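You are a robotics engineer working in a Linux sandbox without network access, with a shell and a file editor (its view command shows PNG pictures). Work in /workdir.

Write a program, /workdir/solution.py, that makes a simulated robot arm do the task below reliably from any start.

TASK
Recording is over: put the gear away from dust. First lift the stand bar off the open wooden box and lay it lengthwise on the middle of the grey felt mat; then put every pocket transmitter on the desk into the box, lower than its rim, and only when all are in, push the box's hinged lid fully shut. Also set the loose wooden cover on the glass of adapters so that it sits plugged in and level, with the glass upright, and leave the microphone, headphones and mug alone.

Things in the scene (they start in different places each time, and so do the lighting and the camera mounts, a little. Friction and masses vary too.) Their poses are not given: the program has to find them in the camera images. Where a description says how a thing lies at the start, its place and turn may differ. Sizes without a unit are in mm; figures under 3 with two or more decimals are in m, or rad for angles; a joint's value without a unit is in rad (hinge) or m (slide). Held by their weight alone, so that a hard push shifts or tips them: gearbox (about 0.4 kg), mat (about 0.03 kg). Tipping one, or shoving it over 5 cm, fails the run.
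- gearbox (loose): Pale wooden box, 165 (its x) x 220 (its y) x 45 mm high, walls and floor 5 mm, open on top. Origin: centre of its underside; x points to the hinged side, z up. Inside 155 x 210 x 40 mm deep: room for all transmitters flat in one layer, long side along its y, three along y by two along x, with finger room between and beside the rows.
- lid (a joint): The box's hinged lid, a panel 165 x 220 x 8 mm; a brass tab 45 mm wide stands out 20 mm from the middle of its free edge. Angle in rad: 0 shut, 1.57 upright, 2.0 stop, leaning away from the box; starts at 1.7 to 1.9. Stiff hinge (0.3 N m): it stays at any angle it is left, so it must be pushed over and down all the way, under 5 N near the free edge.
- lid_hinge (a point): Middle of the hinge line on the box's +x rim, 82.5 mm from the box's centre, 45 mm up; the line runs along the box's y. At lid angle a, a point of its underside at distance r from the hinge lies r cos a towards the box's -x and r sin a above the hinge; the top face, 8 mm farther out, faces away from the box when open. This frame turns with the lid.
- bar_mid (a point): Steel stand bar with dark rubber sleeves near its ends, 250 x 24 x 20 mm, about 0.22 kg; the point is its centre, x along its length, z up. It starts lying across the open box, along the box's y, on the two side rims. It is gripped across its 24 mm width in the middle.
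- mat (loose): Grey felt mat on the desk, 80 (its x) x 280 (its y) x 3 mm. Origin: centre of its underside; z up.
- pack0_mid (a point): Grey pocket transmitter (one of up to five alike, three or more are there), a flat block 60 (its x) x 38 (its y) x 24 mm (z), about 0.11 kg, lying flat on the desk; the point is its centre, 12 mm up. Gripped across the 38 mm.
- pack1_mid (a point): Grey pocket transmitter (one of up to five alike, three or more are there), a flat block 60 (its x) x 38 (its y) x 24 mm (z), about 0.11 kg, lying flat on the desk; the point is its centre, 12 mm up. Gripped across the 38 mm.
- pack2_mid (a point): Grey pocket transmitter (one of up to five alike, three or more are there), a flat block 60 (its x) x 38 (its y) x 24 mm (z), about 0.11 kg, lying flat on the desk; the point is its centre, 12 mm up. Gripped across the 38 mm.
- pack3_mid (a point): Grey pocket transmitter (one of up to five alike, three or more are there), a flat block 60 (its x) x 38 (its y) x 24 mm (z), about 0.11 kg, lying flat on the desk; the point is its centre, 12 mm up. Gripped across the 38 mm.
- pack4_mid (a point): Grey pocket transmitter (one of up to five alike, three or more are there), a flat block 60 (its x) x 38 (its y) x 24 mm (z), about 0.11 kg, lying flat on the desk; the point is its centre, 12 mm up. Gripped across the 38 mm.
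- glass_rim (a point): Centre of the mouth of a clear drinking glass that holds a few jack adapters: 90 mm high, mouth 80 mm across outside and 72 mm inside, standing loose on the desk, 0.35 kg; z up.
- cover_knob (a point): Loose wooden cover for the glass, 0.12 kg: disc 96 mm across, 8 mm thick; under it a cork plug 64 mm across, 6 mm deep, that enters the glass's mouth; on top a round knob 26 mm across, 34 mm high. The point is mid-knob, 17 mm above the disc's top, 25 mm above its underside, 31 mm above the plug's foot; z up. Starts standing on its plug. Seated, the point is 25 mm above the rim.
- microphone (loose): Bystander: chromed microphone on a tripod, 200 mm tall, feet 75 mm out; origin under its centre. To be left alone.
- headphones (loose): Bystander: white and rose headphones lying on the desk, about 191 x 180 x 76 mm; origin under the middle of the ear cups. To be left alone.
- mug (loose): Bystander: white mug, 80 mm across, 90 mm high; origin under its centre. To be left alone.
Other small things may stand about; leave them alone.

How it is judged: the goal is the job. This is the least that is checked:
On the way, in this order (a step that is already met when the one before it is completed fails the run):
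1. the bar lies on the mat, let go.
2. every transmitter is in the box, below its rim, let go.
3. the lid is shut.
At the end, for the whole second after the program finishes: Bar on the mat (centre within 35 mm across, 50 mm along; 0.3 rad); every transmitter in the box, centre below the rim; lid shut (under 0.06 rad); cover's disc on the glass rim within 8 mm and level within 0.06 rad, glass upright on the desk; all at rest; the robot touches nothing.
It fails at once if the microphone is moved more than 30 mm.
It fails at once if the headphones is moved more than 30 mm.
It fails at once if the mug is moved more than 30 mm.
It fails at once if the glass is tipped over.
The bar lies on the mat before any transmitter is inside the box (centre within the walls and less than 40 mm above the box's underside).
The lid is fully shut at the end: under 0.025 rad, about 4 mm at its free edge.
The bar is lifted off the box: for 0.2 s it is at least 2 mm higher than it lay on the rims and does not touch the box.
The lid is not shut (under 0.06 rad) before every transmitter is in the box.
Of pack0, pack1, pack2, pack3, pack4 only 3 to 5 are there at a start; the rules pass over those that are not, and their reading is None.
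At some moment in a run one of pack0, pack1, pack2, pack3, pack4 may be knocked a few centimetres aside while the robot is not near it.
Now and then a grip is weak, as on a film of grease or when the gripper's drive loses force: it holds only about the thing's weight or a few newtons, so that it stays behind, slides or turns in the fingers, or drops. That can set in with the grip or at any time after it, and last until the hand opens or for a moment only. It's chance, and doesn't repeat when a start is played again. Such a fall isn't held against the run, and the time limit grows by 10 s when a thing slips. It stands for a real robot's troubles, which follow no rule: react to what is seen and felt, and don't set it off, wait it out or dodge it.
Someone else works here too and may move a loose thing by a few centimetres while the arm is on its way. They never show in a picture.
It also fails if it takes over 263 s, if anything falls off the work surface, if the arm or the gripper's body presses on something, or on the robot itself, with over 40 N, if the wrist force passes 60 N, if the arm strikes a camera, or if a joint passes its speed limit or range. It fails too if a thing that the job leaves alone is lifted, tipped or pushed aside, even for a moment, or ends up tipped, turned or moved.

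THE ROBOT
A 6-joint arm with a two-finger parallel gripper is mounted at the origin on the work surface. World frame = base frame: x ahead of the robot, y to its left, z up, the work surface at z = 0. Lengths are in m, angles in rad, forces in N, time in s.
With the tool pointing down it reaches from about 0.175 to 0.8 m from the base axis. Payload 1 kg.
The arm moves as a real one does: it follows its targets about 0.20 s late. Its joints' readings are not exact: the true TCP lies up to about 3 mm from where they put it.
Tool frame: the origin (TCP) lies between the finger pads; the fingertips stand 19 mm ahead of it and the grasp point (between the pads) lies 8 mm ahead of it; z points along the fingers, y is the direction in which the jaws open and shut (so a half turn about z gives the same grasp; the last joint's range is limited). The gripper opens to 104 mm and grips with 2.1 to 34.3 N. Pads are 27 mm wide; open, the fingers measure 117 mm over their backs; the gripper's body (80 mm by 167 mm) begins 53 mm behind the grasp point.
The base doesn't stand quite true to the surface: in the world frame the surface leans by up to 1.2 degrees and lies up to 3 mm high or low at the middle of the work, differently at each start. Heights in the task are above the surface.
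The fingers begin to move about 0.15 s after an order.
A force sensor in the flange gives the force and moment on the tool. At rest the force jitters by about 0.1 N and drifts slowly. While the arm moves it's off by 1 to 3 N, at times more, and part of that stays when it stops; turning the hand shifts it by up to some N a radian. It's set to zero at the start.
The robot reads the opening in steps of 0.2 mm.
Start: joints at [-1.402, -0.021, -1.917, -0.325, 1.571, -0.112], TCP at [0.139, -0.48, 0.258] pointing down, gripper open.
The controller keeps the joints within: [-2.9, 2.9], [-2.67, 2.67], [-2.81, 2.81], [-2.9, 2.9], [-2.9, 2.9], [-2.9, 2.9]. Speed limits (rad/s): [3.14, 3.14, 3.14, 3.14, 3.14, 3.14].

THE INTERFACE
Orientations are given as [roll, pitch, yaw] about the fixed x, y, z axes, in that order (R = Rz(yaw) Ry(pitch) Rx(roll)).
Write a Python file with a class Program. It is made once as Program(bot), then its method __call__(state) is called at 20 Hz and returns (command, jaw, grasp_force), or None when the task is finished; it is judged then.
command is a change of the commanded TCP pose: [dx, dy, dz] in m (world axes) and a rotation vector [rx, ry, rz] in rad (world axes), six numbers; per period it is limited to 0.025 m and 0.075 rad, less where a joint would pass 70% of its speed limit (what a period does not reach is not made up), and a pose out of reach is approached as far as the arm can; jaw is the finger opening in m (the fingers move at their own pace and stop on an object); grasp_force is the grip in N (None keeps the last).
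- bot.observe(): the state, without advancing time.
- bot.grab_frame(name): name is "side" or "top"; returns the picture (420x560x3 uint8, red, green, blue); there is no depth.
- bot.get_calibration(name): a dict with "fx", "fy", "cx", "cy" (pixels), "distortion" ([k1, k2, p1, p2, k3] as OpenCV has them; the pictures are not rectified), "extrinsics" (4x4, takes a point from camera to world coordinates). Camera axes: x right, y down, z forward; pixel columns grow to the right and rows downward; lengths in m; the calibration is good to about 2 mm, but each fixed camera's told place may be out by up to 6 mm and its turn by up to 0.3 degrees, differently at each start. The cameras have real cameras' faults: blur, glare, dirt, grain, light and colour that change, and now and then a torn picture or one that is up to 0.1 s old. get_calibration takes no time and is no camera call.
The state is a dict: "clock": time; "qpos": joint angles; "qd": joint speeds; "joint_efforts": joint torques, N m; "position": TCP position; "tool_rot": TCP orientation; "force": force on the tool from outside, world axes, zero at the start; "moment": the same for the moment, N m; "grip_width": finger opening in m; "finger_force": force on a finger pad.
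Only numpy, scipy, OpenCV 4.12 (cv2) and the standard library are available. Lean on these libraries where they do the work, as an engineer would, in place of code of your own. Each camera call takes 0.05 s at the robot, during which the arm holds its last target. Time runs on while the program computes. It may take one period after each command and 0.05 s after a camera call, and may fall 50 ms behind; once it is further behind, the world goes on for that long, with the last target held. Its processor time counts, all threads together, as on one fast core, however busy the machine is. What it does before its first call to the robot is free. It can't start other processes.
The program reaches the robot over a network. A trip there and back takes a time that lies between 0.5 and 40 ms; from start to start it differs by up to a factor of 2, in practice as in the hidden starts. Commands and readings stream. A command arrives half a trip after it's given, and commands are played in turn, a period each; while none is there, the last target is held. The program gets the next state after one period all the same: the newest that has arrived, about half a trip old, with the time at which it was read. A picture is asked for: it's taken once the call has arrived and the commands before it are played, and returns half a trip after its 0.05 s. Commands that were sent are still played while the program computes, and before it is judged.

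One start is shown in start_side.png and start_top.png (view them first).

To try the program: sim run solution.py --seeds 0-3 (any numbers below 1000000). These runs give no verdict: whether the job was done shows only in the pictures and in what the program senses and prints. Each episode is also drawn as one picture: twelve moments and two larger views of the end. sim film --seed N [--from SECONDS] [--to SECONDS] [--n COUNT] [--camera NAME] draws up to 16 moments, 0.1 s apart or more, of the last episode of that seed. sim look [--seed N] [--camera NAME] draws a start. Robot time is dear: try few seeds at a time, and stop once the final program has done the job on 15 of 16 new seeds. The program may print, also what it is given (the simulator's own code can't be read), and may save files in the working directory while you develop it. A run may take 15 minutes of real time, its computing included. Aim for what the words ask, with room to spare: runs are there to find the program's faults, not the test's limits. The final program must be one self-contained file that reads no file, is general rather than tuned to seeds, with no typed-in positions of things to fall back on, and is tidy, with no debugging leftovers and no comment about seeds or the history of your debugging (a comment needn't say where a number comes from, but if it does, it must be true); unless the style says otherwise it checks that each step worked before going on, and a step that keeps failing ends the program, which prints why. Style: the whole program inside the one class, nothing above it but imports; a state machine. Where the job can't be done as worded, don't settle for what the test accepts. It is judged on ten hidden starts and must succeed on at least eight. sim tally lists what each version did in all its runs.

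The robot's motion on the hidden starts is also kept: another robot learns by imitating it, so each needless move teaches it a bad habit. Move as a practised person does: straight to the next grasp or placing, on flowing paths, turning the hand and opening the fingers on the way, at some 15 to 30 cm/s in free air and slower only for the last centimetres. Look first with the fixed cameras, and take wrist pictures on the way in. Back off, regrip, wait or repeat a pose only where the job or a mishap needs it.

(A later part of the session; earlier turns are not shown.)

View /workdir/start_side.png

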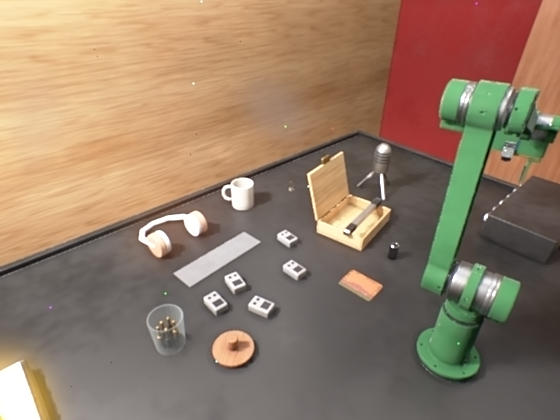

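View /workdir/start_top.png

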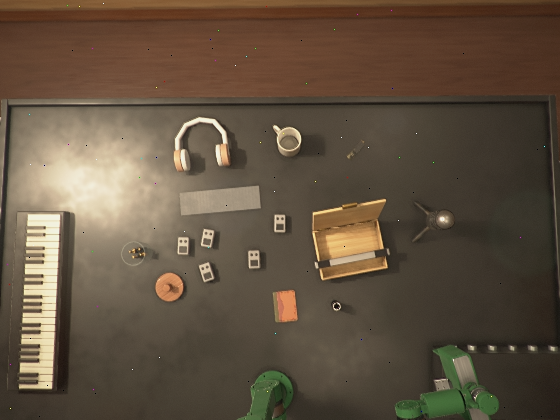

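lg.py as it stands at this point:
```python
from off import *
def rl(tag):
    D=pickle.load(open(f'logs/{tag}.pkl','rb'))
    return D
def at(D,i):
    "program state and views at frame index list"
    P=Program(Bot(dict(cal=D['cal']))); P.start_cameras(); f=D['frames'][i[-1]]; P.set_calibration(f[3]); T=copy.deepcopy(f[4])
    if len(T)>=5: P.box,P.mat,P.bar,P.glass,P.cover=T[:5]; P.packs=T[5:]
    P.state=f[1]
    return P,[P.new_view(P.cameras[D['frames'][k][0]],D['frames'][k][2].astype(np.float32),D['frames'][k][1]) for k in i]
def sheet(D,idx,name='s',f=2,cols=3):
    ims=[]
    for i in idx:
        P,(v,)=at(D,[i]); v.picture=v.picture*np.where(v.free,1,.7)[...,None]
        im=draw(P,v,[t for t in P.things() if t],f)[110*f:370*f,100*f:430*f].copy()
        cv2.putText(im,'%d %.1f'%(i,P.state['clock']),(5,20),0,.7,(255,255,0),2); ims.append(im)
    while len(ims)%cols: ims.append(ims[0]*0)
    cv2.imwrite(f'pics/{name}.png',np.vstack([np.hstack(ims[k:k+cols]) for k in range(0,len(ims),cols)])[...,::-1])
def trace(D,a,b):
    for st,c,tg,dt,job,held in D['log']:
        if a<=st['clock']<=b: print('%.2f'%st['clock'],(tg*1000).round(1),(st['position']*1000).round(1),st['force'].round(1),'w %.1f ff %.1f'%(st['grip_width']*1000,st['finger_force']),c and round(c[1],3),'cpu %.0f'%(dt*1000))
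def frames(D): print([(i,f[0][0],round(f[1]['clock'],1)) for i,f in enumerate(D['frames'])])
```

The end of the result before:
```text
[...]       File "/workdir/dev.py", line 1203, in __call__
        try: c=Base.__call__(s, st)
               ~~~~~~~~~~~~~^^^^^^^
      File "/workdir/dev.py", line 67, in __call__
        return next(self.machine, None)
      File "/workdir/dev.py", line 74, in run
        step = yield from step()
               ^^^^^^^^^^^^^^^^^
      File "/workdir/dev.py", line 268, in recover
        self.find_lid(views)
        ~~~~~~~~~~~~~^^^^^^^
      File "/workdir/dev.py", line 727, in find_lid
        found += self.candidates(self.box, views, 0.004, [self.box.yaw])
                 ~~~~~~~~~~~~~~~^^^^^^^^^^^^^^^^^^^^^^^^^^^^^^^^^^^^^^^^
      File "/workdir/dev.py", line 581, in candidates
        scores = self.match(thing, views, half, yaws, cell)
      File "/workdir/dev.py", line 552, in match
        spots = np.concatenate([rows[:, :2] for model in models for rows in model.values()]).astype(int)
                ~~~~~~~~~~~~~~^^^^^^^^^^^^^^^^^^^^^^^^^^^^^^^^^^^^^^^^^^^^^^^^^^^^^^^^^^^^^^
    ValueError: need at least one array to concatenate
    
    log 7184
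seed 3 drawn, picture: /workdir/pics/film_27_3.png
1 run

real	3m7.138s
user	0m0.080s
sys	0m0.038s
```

```bash
cd /workdir; python3 - <<'E'
from lg import *
D=rl('7184');frames(D);trace(D,19.1,19.9);print();trace(D,26.2,27.3);print();trace(D,28.8,31.2)
print(D['calib']*1000)
E
sim film --seed 3 --from 28.6 --to 31.6 --n 12
```

```text
[(0, 't', 0.1), (1, 't', 0.1), (2, 's', 0.2), (3, 's', 0.3), (4, 't', 2.6), (5, 's', 2.6), (6, 't', 3.6), (7, 's', 3.7), (8, 't', 5.5), (9, 's', 5.6), (10, 't', 5.7), (11, 's', 5.7), (12, 't', 7.1), (13, 's', 7.2), (14, 's', 9.1), (15, 't', 10.1), (16, 's', 10.2), (17, 't', 11.7), (18, 's', 11.7), (19, 't', 13.2), (20, 's', 13.3), (21, 's', 15.5), (22, 't', 16.5), (23, 's', 16.6), (24, 't', 18.4), (25, 's', 18.5), (26, 't', 20.1), (27, 's', 20.2), (28, 's', 22.4), (29, 't', 23.6), (30, 's', 23.6), (31, 't', 25.7), (32, 's', 25.7), (33, 't', 27.4), (34, 's', 27.5), (35, 't', 29.1), (36, 's', 29.1), (37, 't', 33.6), (38, 't', 33.6), (39, 't', 33.7), (40, 's', 33.8), (41, 's', 33.8), (42, 's', 33.9)]
19.11 [ 588.7 -190.1   30.4] [ 588.9 -189.6   47.2] [-2.7  0.1 -1.1] w 37.9 ff 25.0 0.0 cpu 0
19.16 [ 588.7 -190.1   28.7] [ 589.2 -189.4   43.4] [-1.9 -0.2 -2.1] w 37.9 ff 25.0 0.0 cpu 0
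19.21 [ 588.7 -190.1   27.2] [ 589.5 -188.9   39.9] [-1.7  0.  -1. ] w 37.9 ff 25.0 0.0 cpu 0
19.26 [ 588.7 -190.1   27.2] [ 589.6 -188.    36.7] [-2.1  0.7 -0.4] w 37.9 ff 25.0 0.0 cpu 0
19.31 [ 588.7 -190.1   27.2] [ 589.2 -189.1   34. ] [-2.  -0.4 -1.7] w 37.9 ff 25.0 0.0 cpu 0
19.36 [ 588.7 -190.1   27.2] [ 589.  -189.3   31.8] [-2.8 -0.9 -1. ] w 37.9 ff 25.0 0.0 cpu 0
19.41 [ 588.7 -190.1   27.2] [ 588.9 -189.3   30.1] [-2.3 -0.4 -1.1] w 37.9 ff 25.0 0.0 cpu 0
19.46 [ 588.7 -190.1   27.2] [ 588.8 -189.5   28.9] [-2.3  0.1 -1.4] w 37.9 ff 25.0 0.0 cpu 1
19.51 [ 588.7 -190.1   27.2] [ 588.8 -189.7   28.2] [-1.9 -0.5 -1.5] w 37.9 ff 25.0 0.0 cpu 0
19.56 [ 588.7 -190.1   27.2] [ 588.7 -190.    27.8] [-1.9  0.1 -1. ] w 37.9 ff 25.0 0.0 cpu 0
19.61 [ 588.7 -190.1   26.6] [ 588.6 -190.1   27.5] [-2.6 -0.  -0.9] w 37.9 ff 25.0 0.0 cpu 0
19.66 [ 588.7 -190.1   26. ] [ 588.6 -190.3   27.3] [-2.4 -0.  -1. ] w 37.9 ff 25.0 0.0 cpu 1
19.71 [ 588.8 -190.1   25.4] [ 588.5 -190.4   27.1] [-2.1  0.  -1.1] w 37.9 ff 25.0 0.0 cpu 0
19.76 [ 588.8 -190.1   24.8] [ 588.5 -190.5   26.9] [-1.9 -0.1 -1.1] w 37.9 ff 25.0 0.0 cpu 0
19.81 [ 588.8 -190.1   24.2] [ 588.5 -190.5   26.5] [-1.9 -0.1 -0.7] w 37.9 ff 25.0 0.0 cpu 0
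19.86 [ 588.8 -190.1   23.6] [ 588.4 -190.5   26.1] [-1.8  0.2 -0.9] w 37.9 ff 25.0 0.0 cpu 0

26.23 [ 515.9 -147.8   32.9] [ 516.5 -147.4   56.3] [-2.   0.6 -1. ] w 60.0 ff 25.0 0.0 cpu 2
26.28 [ 515.9 -147.8   30.5] [ 516.6 -147.6   51. ] [-1.9  0.5 -1.5] w 60.0 ff 25.0 0.0 cpu 0
26.33 [ 515.9 -147.8   28.4] [ 516.5 -147.7   46.1] [-1.5 -0.5 -1.3] w 60.0 ff 25.0 0.0 cpu 0
26.38 [ 516.  -147.8   26.6] [ 516.5 -147.4   41.8] [-1.3 -0.7 -1.8] w 60.0 ff 25.0 0.0 cpu 2
26.43 [ 516.  -147.8   25.1] [ 516.5 -147.1   38. ] [-1.9 -0.1 -1.2] w 60.0 ff 25.0 0.0 cpu 0
26.48 [ 516.  -147.8   24.9] [ 516.5 -146.5   34.8] [-1.9 -0.3 -1.8] w 60.0 ff 25.0 0.0 cpu 0
26.53 [ 516.  -147.8   24.9] [ 516.6 -145.9   32. ] [-1.9  1.1 -1.4] w 60.0 ff 25.0 0.0 cpu 2
26.58 [ 516.  -147.8   24.9] [ 516.1 -147.    29.7] [-2.9 -0.2 -1. ] w 60.0 ff 25.0 0.0 cpu 0
26.63 [ 516.  -147.8   24.9] [ 516.  -147.1   27.9] [-2.3  0.2 -1.7] w 60.0 ff 25.0 0.0 cpu 0
26.68 [ 516.  -147.8   24.9] [ 516.1 -147.1   26.7] [-2.2  0.1 -1.4] w 60.0 ff 25.0 0.0 cpu 0
26.73 [ 516.  -147.8   24.9] [ 516.  -147.3   26. ] [-2.6 -0.5 -1.5] w 60.0 ff 25.0 0.0 cpu 0
26.78 [ 516.  -147.8   24.9] [ 515.9 -147.5   25.5] [-2.1  0.4 -1.4] w 60.0 ff 25.0 0.0 cpu 0
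26.83 [ 516.  -147.8   24.3] [ 515.9 -147.7   25.1] [-2.5  0.2 -1.5] w 60.0 ff 25.0 0.0 cpu 0
26.88 [ 516.  -147.8   23.7] [ 515.8 -147.9   24.9] [-2.  -0.1 -1.1] w 60.0 ff 25.0 0.0 cpu 0
26.93 [ 516.  -147.8   23.1] [ 515.8 -148.    24.8] [-2.  -0.2 -1.3] w 60.0 ff 25.0 0.0 cpu 0
26.98 [ 516.  -147.8   22.5] [ 515.8 -148.1   24.5] [-1.9 -0.4 -1.3] w 60.0 ff 25.0 0.0 cpu 0
27.03 [ 516.  -147.8   21.9] [ 515.7 -148.2   24.2] [-2.1  0.  -1.3] w 60.0 ff 25.0 0.0 cpu 2
27.08 [ 516.  -147.8   21.3] [ 515.7 -148.2   23.7] [-2.4 -0.4 -1.1] w 60.0 ff 25.0 0.0 cpu 0
27.13 [ 516.1 -147.8   20.7] [ 515.7 -148.2   23.2] [-2.6 -0.4 -1.2] w 60.0 ff 25.0 0.0 cpu 0
27.18 [ 516.1 -147.8   20.1] [ 515.6 -148.2   22.6] [-2.3 -0.4 -1.8] w 60.0 ff 25.0 0.0 cpu 1
27.23 [ 516.  -148.3   22.5] [ 516.  -148.3   22.5] [-3.3  0.3  2.6] w 60.0 ff 25.0 0.0 cpu 2
27.28 [ 516.  -148.3   22.5] [ 516.3 -148.4   22.5] [-5.   0.8  5.6] w 60.0 ff 25.0 0.067 cpu 0

28.80 [ 674.5 -177.8  246. ] [ 603.6 -166.6  234.4] [-3.3  0.2  1. ] w 74.9 ff 0.0 0.075 cpu 0
28.85 [ 688.4 -180.4  243.4] [ 616.6 -169.1  238.9] [-3.5 -0.4  0.1] w 74.9 ff 0.0 0.075 cpu 0
28.90 [ 701.1 -182.7  238.8] [ 630.1 -171.7  242.2] [-2.5  1.1  0. ] w 74.9 ff 0.0 0.075 cpu 0
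28.95 [ 710.7 -184.5  232.5] [ 643.9 -174.3  244.1] [-2.6 -1.4 -0.4] w 74.9 ff 0.0 0.075 cpu 0
29.00 [ 716.3 -185.5  224.5] [ 657.7 -176.9  244.6] [-2.  -0.1  0.1] w 74.9 ff 0.0 0.075 cpu 102
29.18 [ 717.6 -185.8  215.9] [ 695.5 -183.7  236.2] [-2.6 -0.  -1. ] w 74.9 ff 0.0 0.075 cpu 0
29.23 [ 717.7 -185.8  207.7] [ 700.7 -184.6  234.3] [-3.1 -0.3  0.3] w 74.9 ff 0.0 0.075 cpu 0
29.28 [ 717.8 -185.8  200.7] [ 705.3 -185.4  231.7] [-2.4  0.2  0.9] w 74.9 ff 0.0 0.075 cpu 0
29.33 [ 717.9 -185.8  194.8] [ 708.8 -186.   227.2] [-2.  -1.3  1.6] w 74.9 ff 0.0 0.075 cpu 0
29.38 [ 718.  -185.8  189.8] [ 711.4 -186.3  221.2] [-2.3  0.2  1.3] w 74.9 ff 0.0 0.075 cpu 2
29.43 [ 715.8 -185.9  189.1] [ 713.4 -186.5  214.9] [-1.6  0.3  0.3] w 74.9 ff 0.0 0.075 cpu 1
29.48 [ 709.9 -186.1  192. ] [ 715.2 -186.8  209.3] [-2.2  0.7  0.4] w 74.9 ff 0.0 0.075 cpu 2
29.53 [ 701.9 -186.3  195.4] [ 716.  -186.8  203.6] [-2.8 -0.3  0. ] w 74.9 ff 0.0 0.075 cpu 0
29.58 [ 693.2 -186.6  198.4] [ 715.5 -186.6  198.5] [-2.   0.3 -0.6] w 74.9 ff 0.0 0.075 cpu 0
29.63 [ 684.5 -186.9  200.9] [ 713.9 -186.   194.9] [-1.5  0.2 -0.9] w 74.9 ff 0.0 0.075 cpu 2
29.68 [ 676.  -187.2  202.8] [ 710.  -185.6  192.4] [-1.2  0.3 -1.1] w 74.9 ff 0.0 0.075 cpu 0
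29.73 [ 667.5 -187.4  204.1] [ 705.3 -185.5  192.6] [ 1.4  0.2 -1.3] w 74.9 ff 1.3 0.075 cpu 0
29.78 [ 658.  -187.7  205. ] [ 699.3 -185.3  194.1] [ 0.6  0.4 -2.9] w 74.9 ff 1.0 0.075 cpu 0
29.83 [ 648.8 -188.   205.2] [ 692.2 -185.4  195.3] [ 0.3  0.3 -2.8] w 74.9 ff 0.9 0.075 cpu 0
29.88 [ 639.8 -188.3  204.9] [ 684.7 -185.7  197. ] [ 1.4 -0.7 -2.1] w 74.9 ff 0.9 0.075 cpu 0
29.93 [ 631.1 -188.6  204.1] [ 676.6 -186.1  198.7] [ 0.8 -0.2 -1.1] w 74.9 ff 0.7 0.075 cpu 0
29.98 [ 622.6 -188.9  202.8] [ 668.2 -186.5  200.1] [-0.7 -0.6 -1.2] w 74.9 ff 0.7 0.075 cpu 0
30.03 [ 613.3 -189.2  200.7] [ 659.5 -186.9  201. ] [-0.   0.8 -0.7] w 74.9 ff 0.7 0.075 cpu 0
30.08 [ 604.4 -189.5  198.1] [ 650.8 -187.2  201.4] [-0.4  0.8 -2.1] w 74.9 ff 0.7 0.075 cpu 0
30.13 [ 596.  -189.7  195.1] [ 642.1 -187.6  201.2] [ 0.2  0.1 -1.3] w 74.9 ff 0.7 0.075 cpu 0
30.18 [ 587.9 -190.   191.7] [ 633.6 -187.9  201. ] [-0.3 -0.  -0.3] w 74.9 ff 0.9 0.075 cpu 0
30.23 [ 580.3 -190.3  187.8] [ 625.2 -188.4  200.7] [-0.6 -0.1  2.2] w 74.9 ff 1.0 0.075 cpu 0
30.28 [ 572.  -190.5  183. ] [ 617.2 -188.9  200.2] [-0.5 -0.5  2.9] w 74.9 ff 1.2 0.075 cpu 0
30.33 [ 564.4 -190.8  177.8] [ 609.  -189.3  198.7] [-0.3 -0.7  2.2] w 74.9 ff 1.2 0.075 cpu 0
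30.38 [ 557.2 -191.1  172.3] [ 600.6 -189.6  195.9] [-0.2 -0.6  2.5] w 74.9 ff 1.2 0.075 cpu 0
30.43 [ 550.6 -191.3  166.6] [ 592.4 -189.9  192.3] [ 1.5 -1.   1.6] w 74.9 ff 1.1 0.075 cpu 1
30.48 [ 544.5 -191.5  160.5] [ 584.3 -190.2  188.2] [-0.1 -0.8  1.1] w 74.9 ff 1.1 0.075 cpu 0
30.53 [ 538.1 -191.7  153.4] [ 576.4 -190.5  183.6] [ 0.  -0.9  1.8] w 74.9 ff 1.1 0.075 cpu 0
30.58 [ 532.4 -191.9  146.1] [ 569.  -190.8  178.5] [ 0.4 -0.7  2.5] w 74.9 ff 1.1 0.075 cpu 0
30.63 [ 527.3 -192.1  138.7] [ 562.  -191.1  173.2] [ 0.6 -0.4  3.5] w 74.9 ff 1.5 0.075 cpu 0
30.68 [ 522.8 -192.3  131.2] [ 555.4 -191.4  167.7] [0.9 0.2 2.6] w 74.9 ff 1.2 0.075 cpu 0
30.73 [ 518.8 -192.4  123.6] [ 548.9 -191.6  161.2] [ 0.7 -0.6  2.9] w 74.9 ff 1.1 0.075 cpu 0
30.78 [ 533.5 -192.7  142.6] [ 546.1 -192.9  158.9] [ 2.7  1.1 15.4] w 74.9 ff 0.0 0.075 cpu 2
30.83 [ 533.5 -192.7  142.6] [ 545.3 -194.4  159. ] [ 4.5  1.7 21.9] w 74.9 ff 0.0 0.075 cpu 0
30.88 [ 533.5 -192.7  142.6] [ 543.7 -195.7  159.1] [ 2.3  1.1 21.3] w 74.9 ff 0.0 0.075 cpu 0
30.93 [ 533.5 -192.7  142.6] [ 543.6 -196.   159.2] [ 3.7  1.2 20.4] w 74.9 ff 0.0 0.075 cpu 0
30.98 [ 533.5 -192.7  142.6] [ 543.8 -196.1  159.3] [ 1.8  1.6 20.6] w 74.9 ff 0.0 0.075 cpu 0
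31.03 [ 533.5 -192.7  142.6] [ 544.2 -196.2  159.3] [ 1.7  2.2 20.7] w 74.9 ff 0.0 0.075 cpu 0
31.08 [ 533.5 -192.7  142.6] [ 544.3 -196.2  159.3] [ 2.1  1.6 18.8] w 74.9 ff 0.0 0.075 cpu 0
31.13 [ 533.5 -192.7  142.6] [ 544.3 -196.2  159.3] [ 1.7  1.6 18.8] w 74.9 ff 0.0 0.075 cpu 0
31.18 [ 533.5 -192.7  142.6] [ 544.4 -196.2  159.3] [ 1.6  1.7 17.9] w 74.9 ff 0.0 0.075 cpu 1
[ -1.548   1.918  -5.935   1.253   0.42   -1.413  -0.648  -1.728  -3.443   0.608   3.003   0.706  -6.476  -2.403 -13.983]
picture: /workdir/pics/part_0_3.png
```

View /workdir/pics/part_0_3.png

```bash
cd /workdir; cat > hand.py <<'E'
from lg import *
D=rl(sys.argv[1]); ims=[]
for h in D['hands']:
    P,V=at(D,[h-2,h-1]); c0=P.calibration.copy()
    before=[P.project(v.cam,P.along(P.silhouette(P.corners(*P.PALM)@v.tool.T+v.tcp,v.cam.eye),.006)[0])[0] for v in V]
    H=P.sight_hand(V); print(h,c0*1000,{n:round(m.support,2) for n,m in H.marks.items()})
    for v,b in zip(V,before):
        u=b.mean(0).astype(int)-45; im=cv2.resize(v.picture[u[1]:u[1]+90,u[0]:u[0]+90].astype(np.uint8),None,fx=5,fy=5,interpolation=cv2.INTER_CUBIC)
        m=H.marks.get(v.cam.name)
        for i,p in enumerate(b):
            cv2.circle(im,tuple(((p-u+.5)*5).astype(int)),1,(255,0,0),-1)
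            if m and m.weights[i]>.3:
                q=p+m.normals[i]*(m.places[i]-p@m.normals[i]); cv2.circle(im,tuple(((q-u+.5)*5).astype(int)),1,(255,255,0),-1)
        ims.append(im)
cv2.imwrite('pics/h.png',np.vstack([np.hstack(ims[k:k+4]) for k in range(0,12,4)])[...,::-1])
E
python3 hand.py 7184
```

View /workdir/pics/h.png

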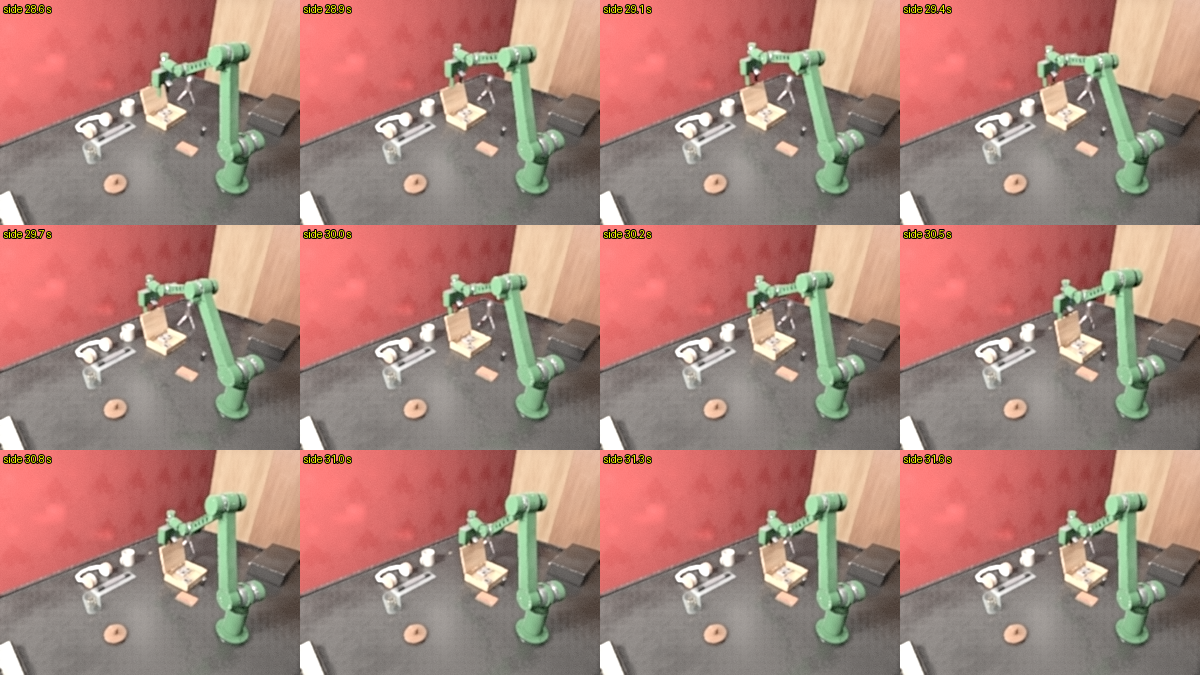

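```text
8 [ -0.213   1.606   0.687   0.952  -0.075  -0.802   0.182  -1.618   0.349  -0.25    0.717   0.177  -0.72   -1.802 -16.051] {'top': np.float32(0.3), 'side': np.float32(0.19)}
14 [ -1.874   3.634  -0.732   2.703   1.104  -0.611  -1.127   0.522  -0.357   1.437   1.601   0.283  -1.787   0.367 -13.829] {'top': np.float32(0.28), 'side': np.float32(0.44)}
17 [ -1.498   2.879  -2.363   1.7     1.371  -1.124  -1.01   -0.657  -1.751   0.804   2.648   0.182  -3.95   -0.874 -13.234] {'top': np.float32(0.38), 'side': np.float32(0.3)}
21 [ -1.512   2.273  -2.537   1.659   1.204  -0.873  -0.907  -0.958  -2.078   0.547   2.748   0.27   -4.314  -1.111 -13.258] {'top': np.float32(0.51), 'side': np.float32(0.19)}
24 [ -1.576   2.223  -2.715   1.946   1.059  -0.316  -0.907  -1.024  -2.137   0.902   2.741   0.434  -4.533  -0.605 -13.237] {'top': np.float32(0.5), 'side': np.float32(0.34)}
28 [ -1.032   1.946  -4.568   1.54    0.894  -1.256  -0.732  -1.005  -2.863   0.425   2.843   0.404  -5.671  -2.095 -13.91 ] {'top': np.float32(0.6), 'side': np.float32(0.21)}
31 [ -1.317   1.923  -4.358   1.533   0.822  -1.583  -0.691  -1.05   -2.916   0.506   2.908   0.421  -5.762  -2.054 -13.674] {'top': np.float32(0.44), 'side': np.float32(0.35)}
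35 [ -1.323   1.853  -5.778   1.239   0.709  -1.561  -0.608  -1.647  -3.233   0.183   3.12    0.741  -5.978  -2.814 -13.835] {'top': np.float32(0.54), 'side': np.float32(0.34)}
```

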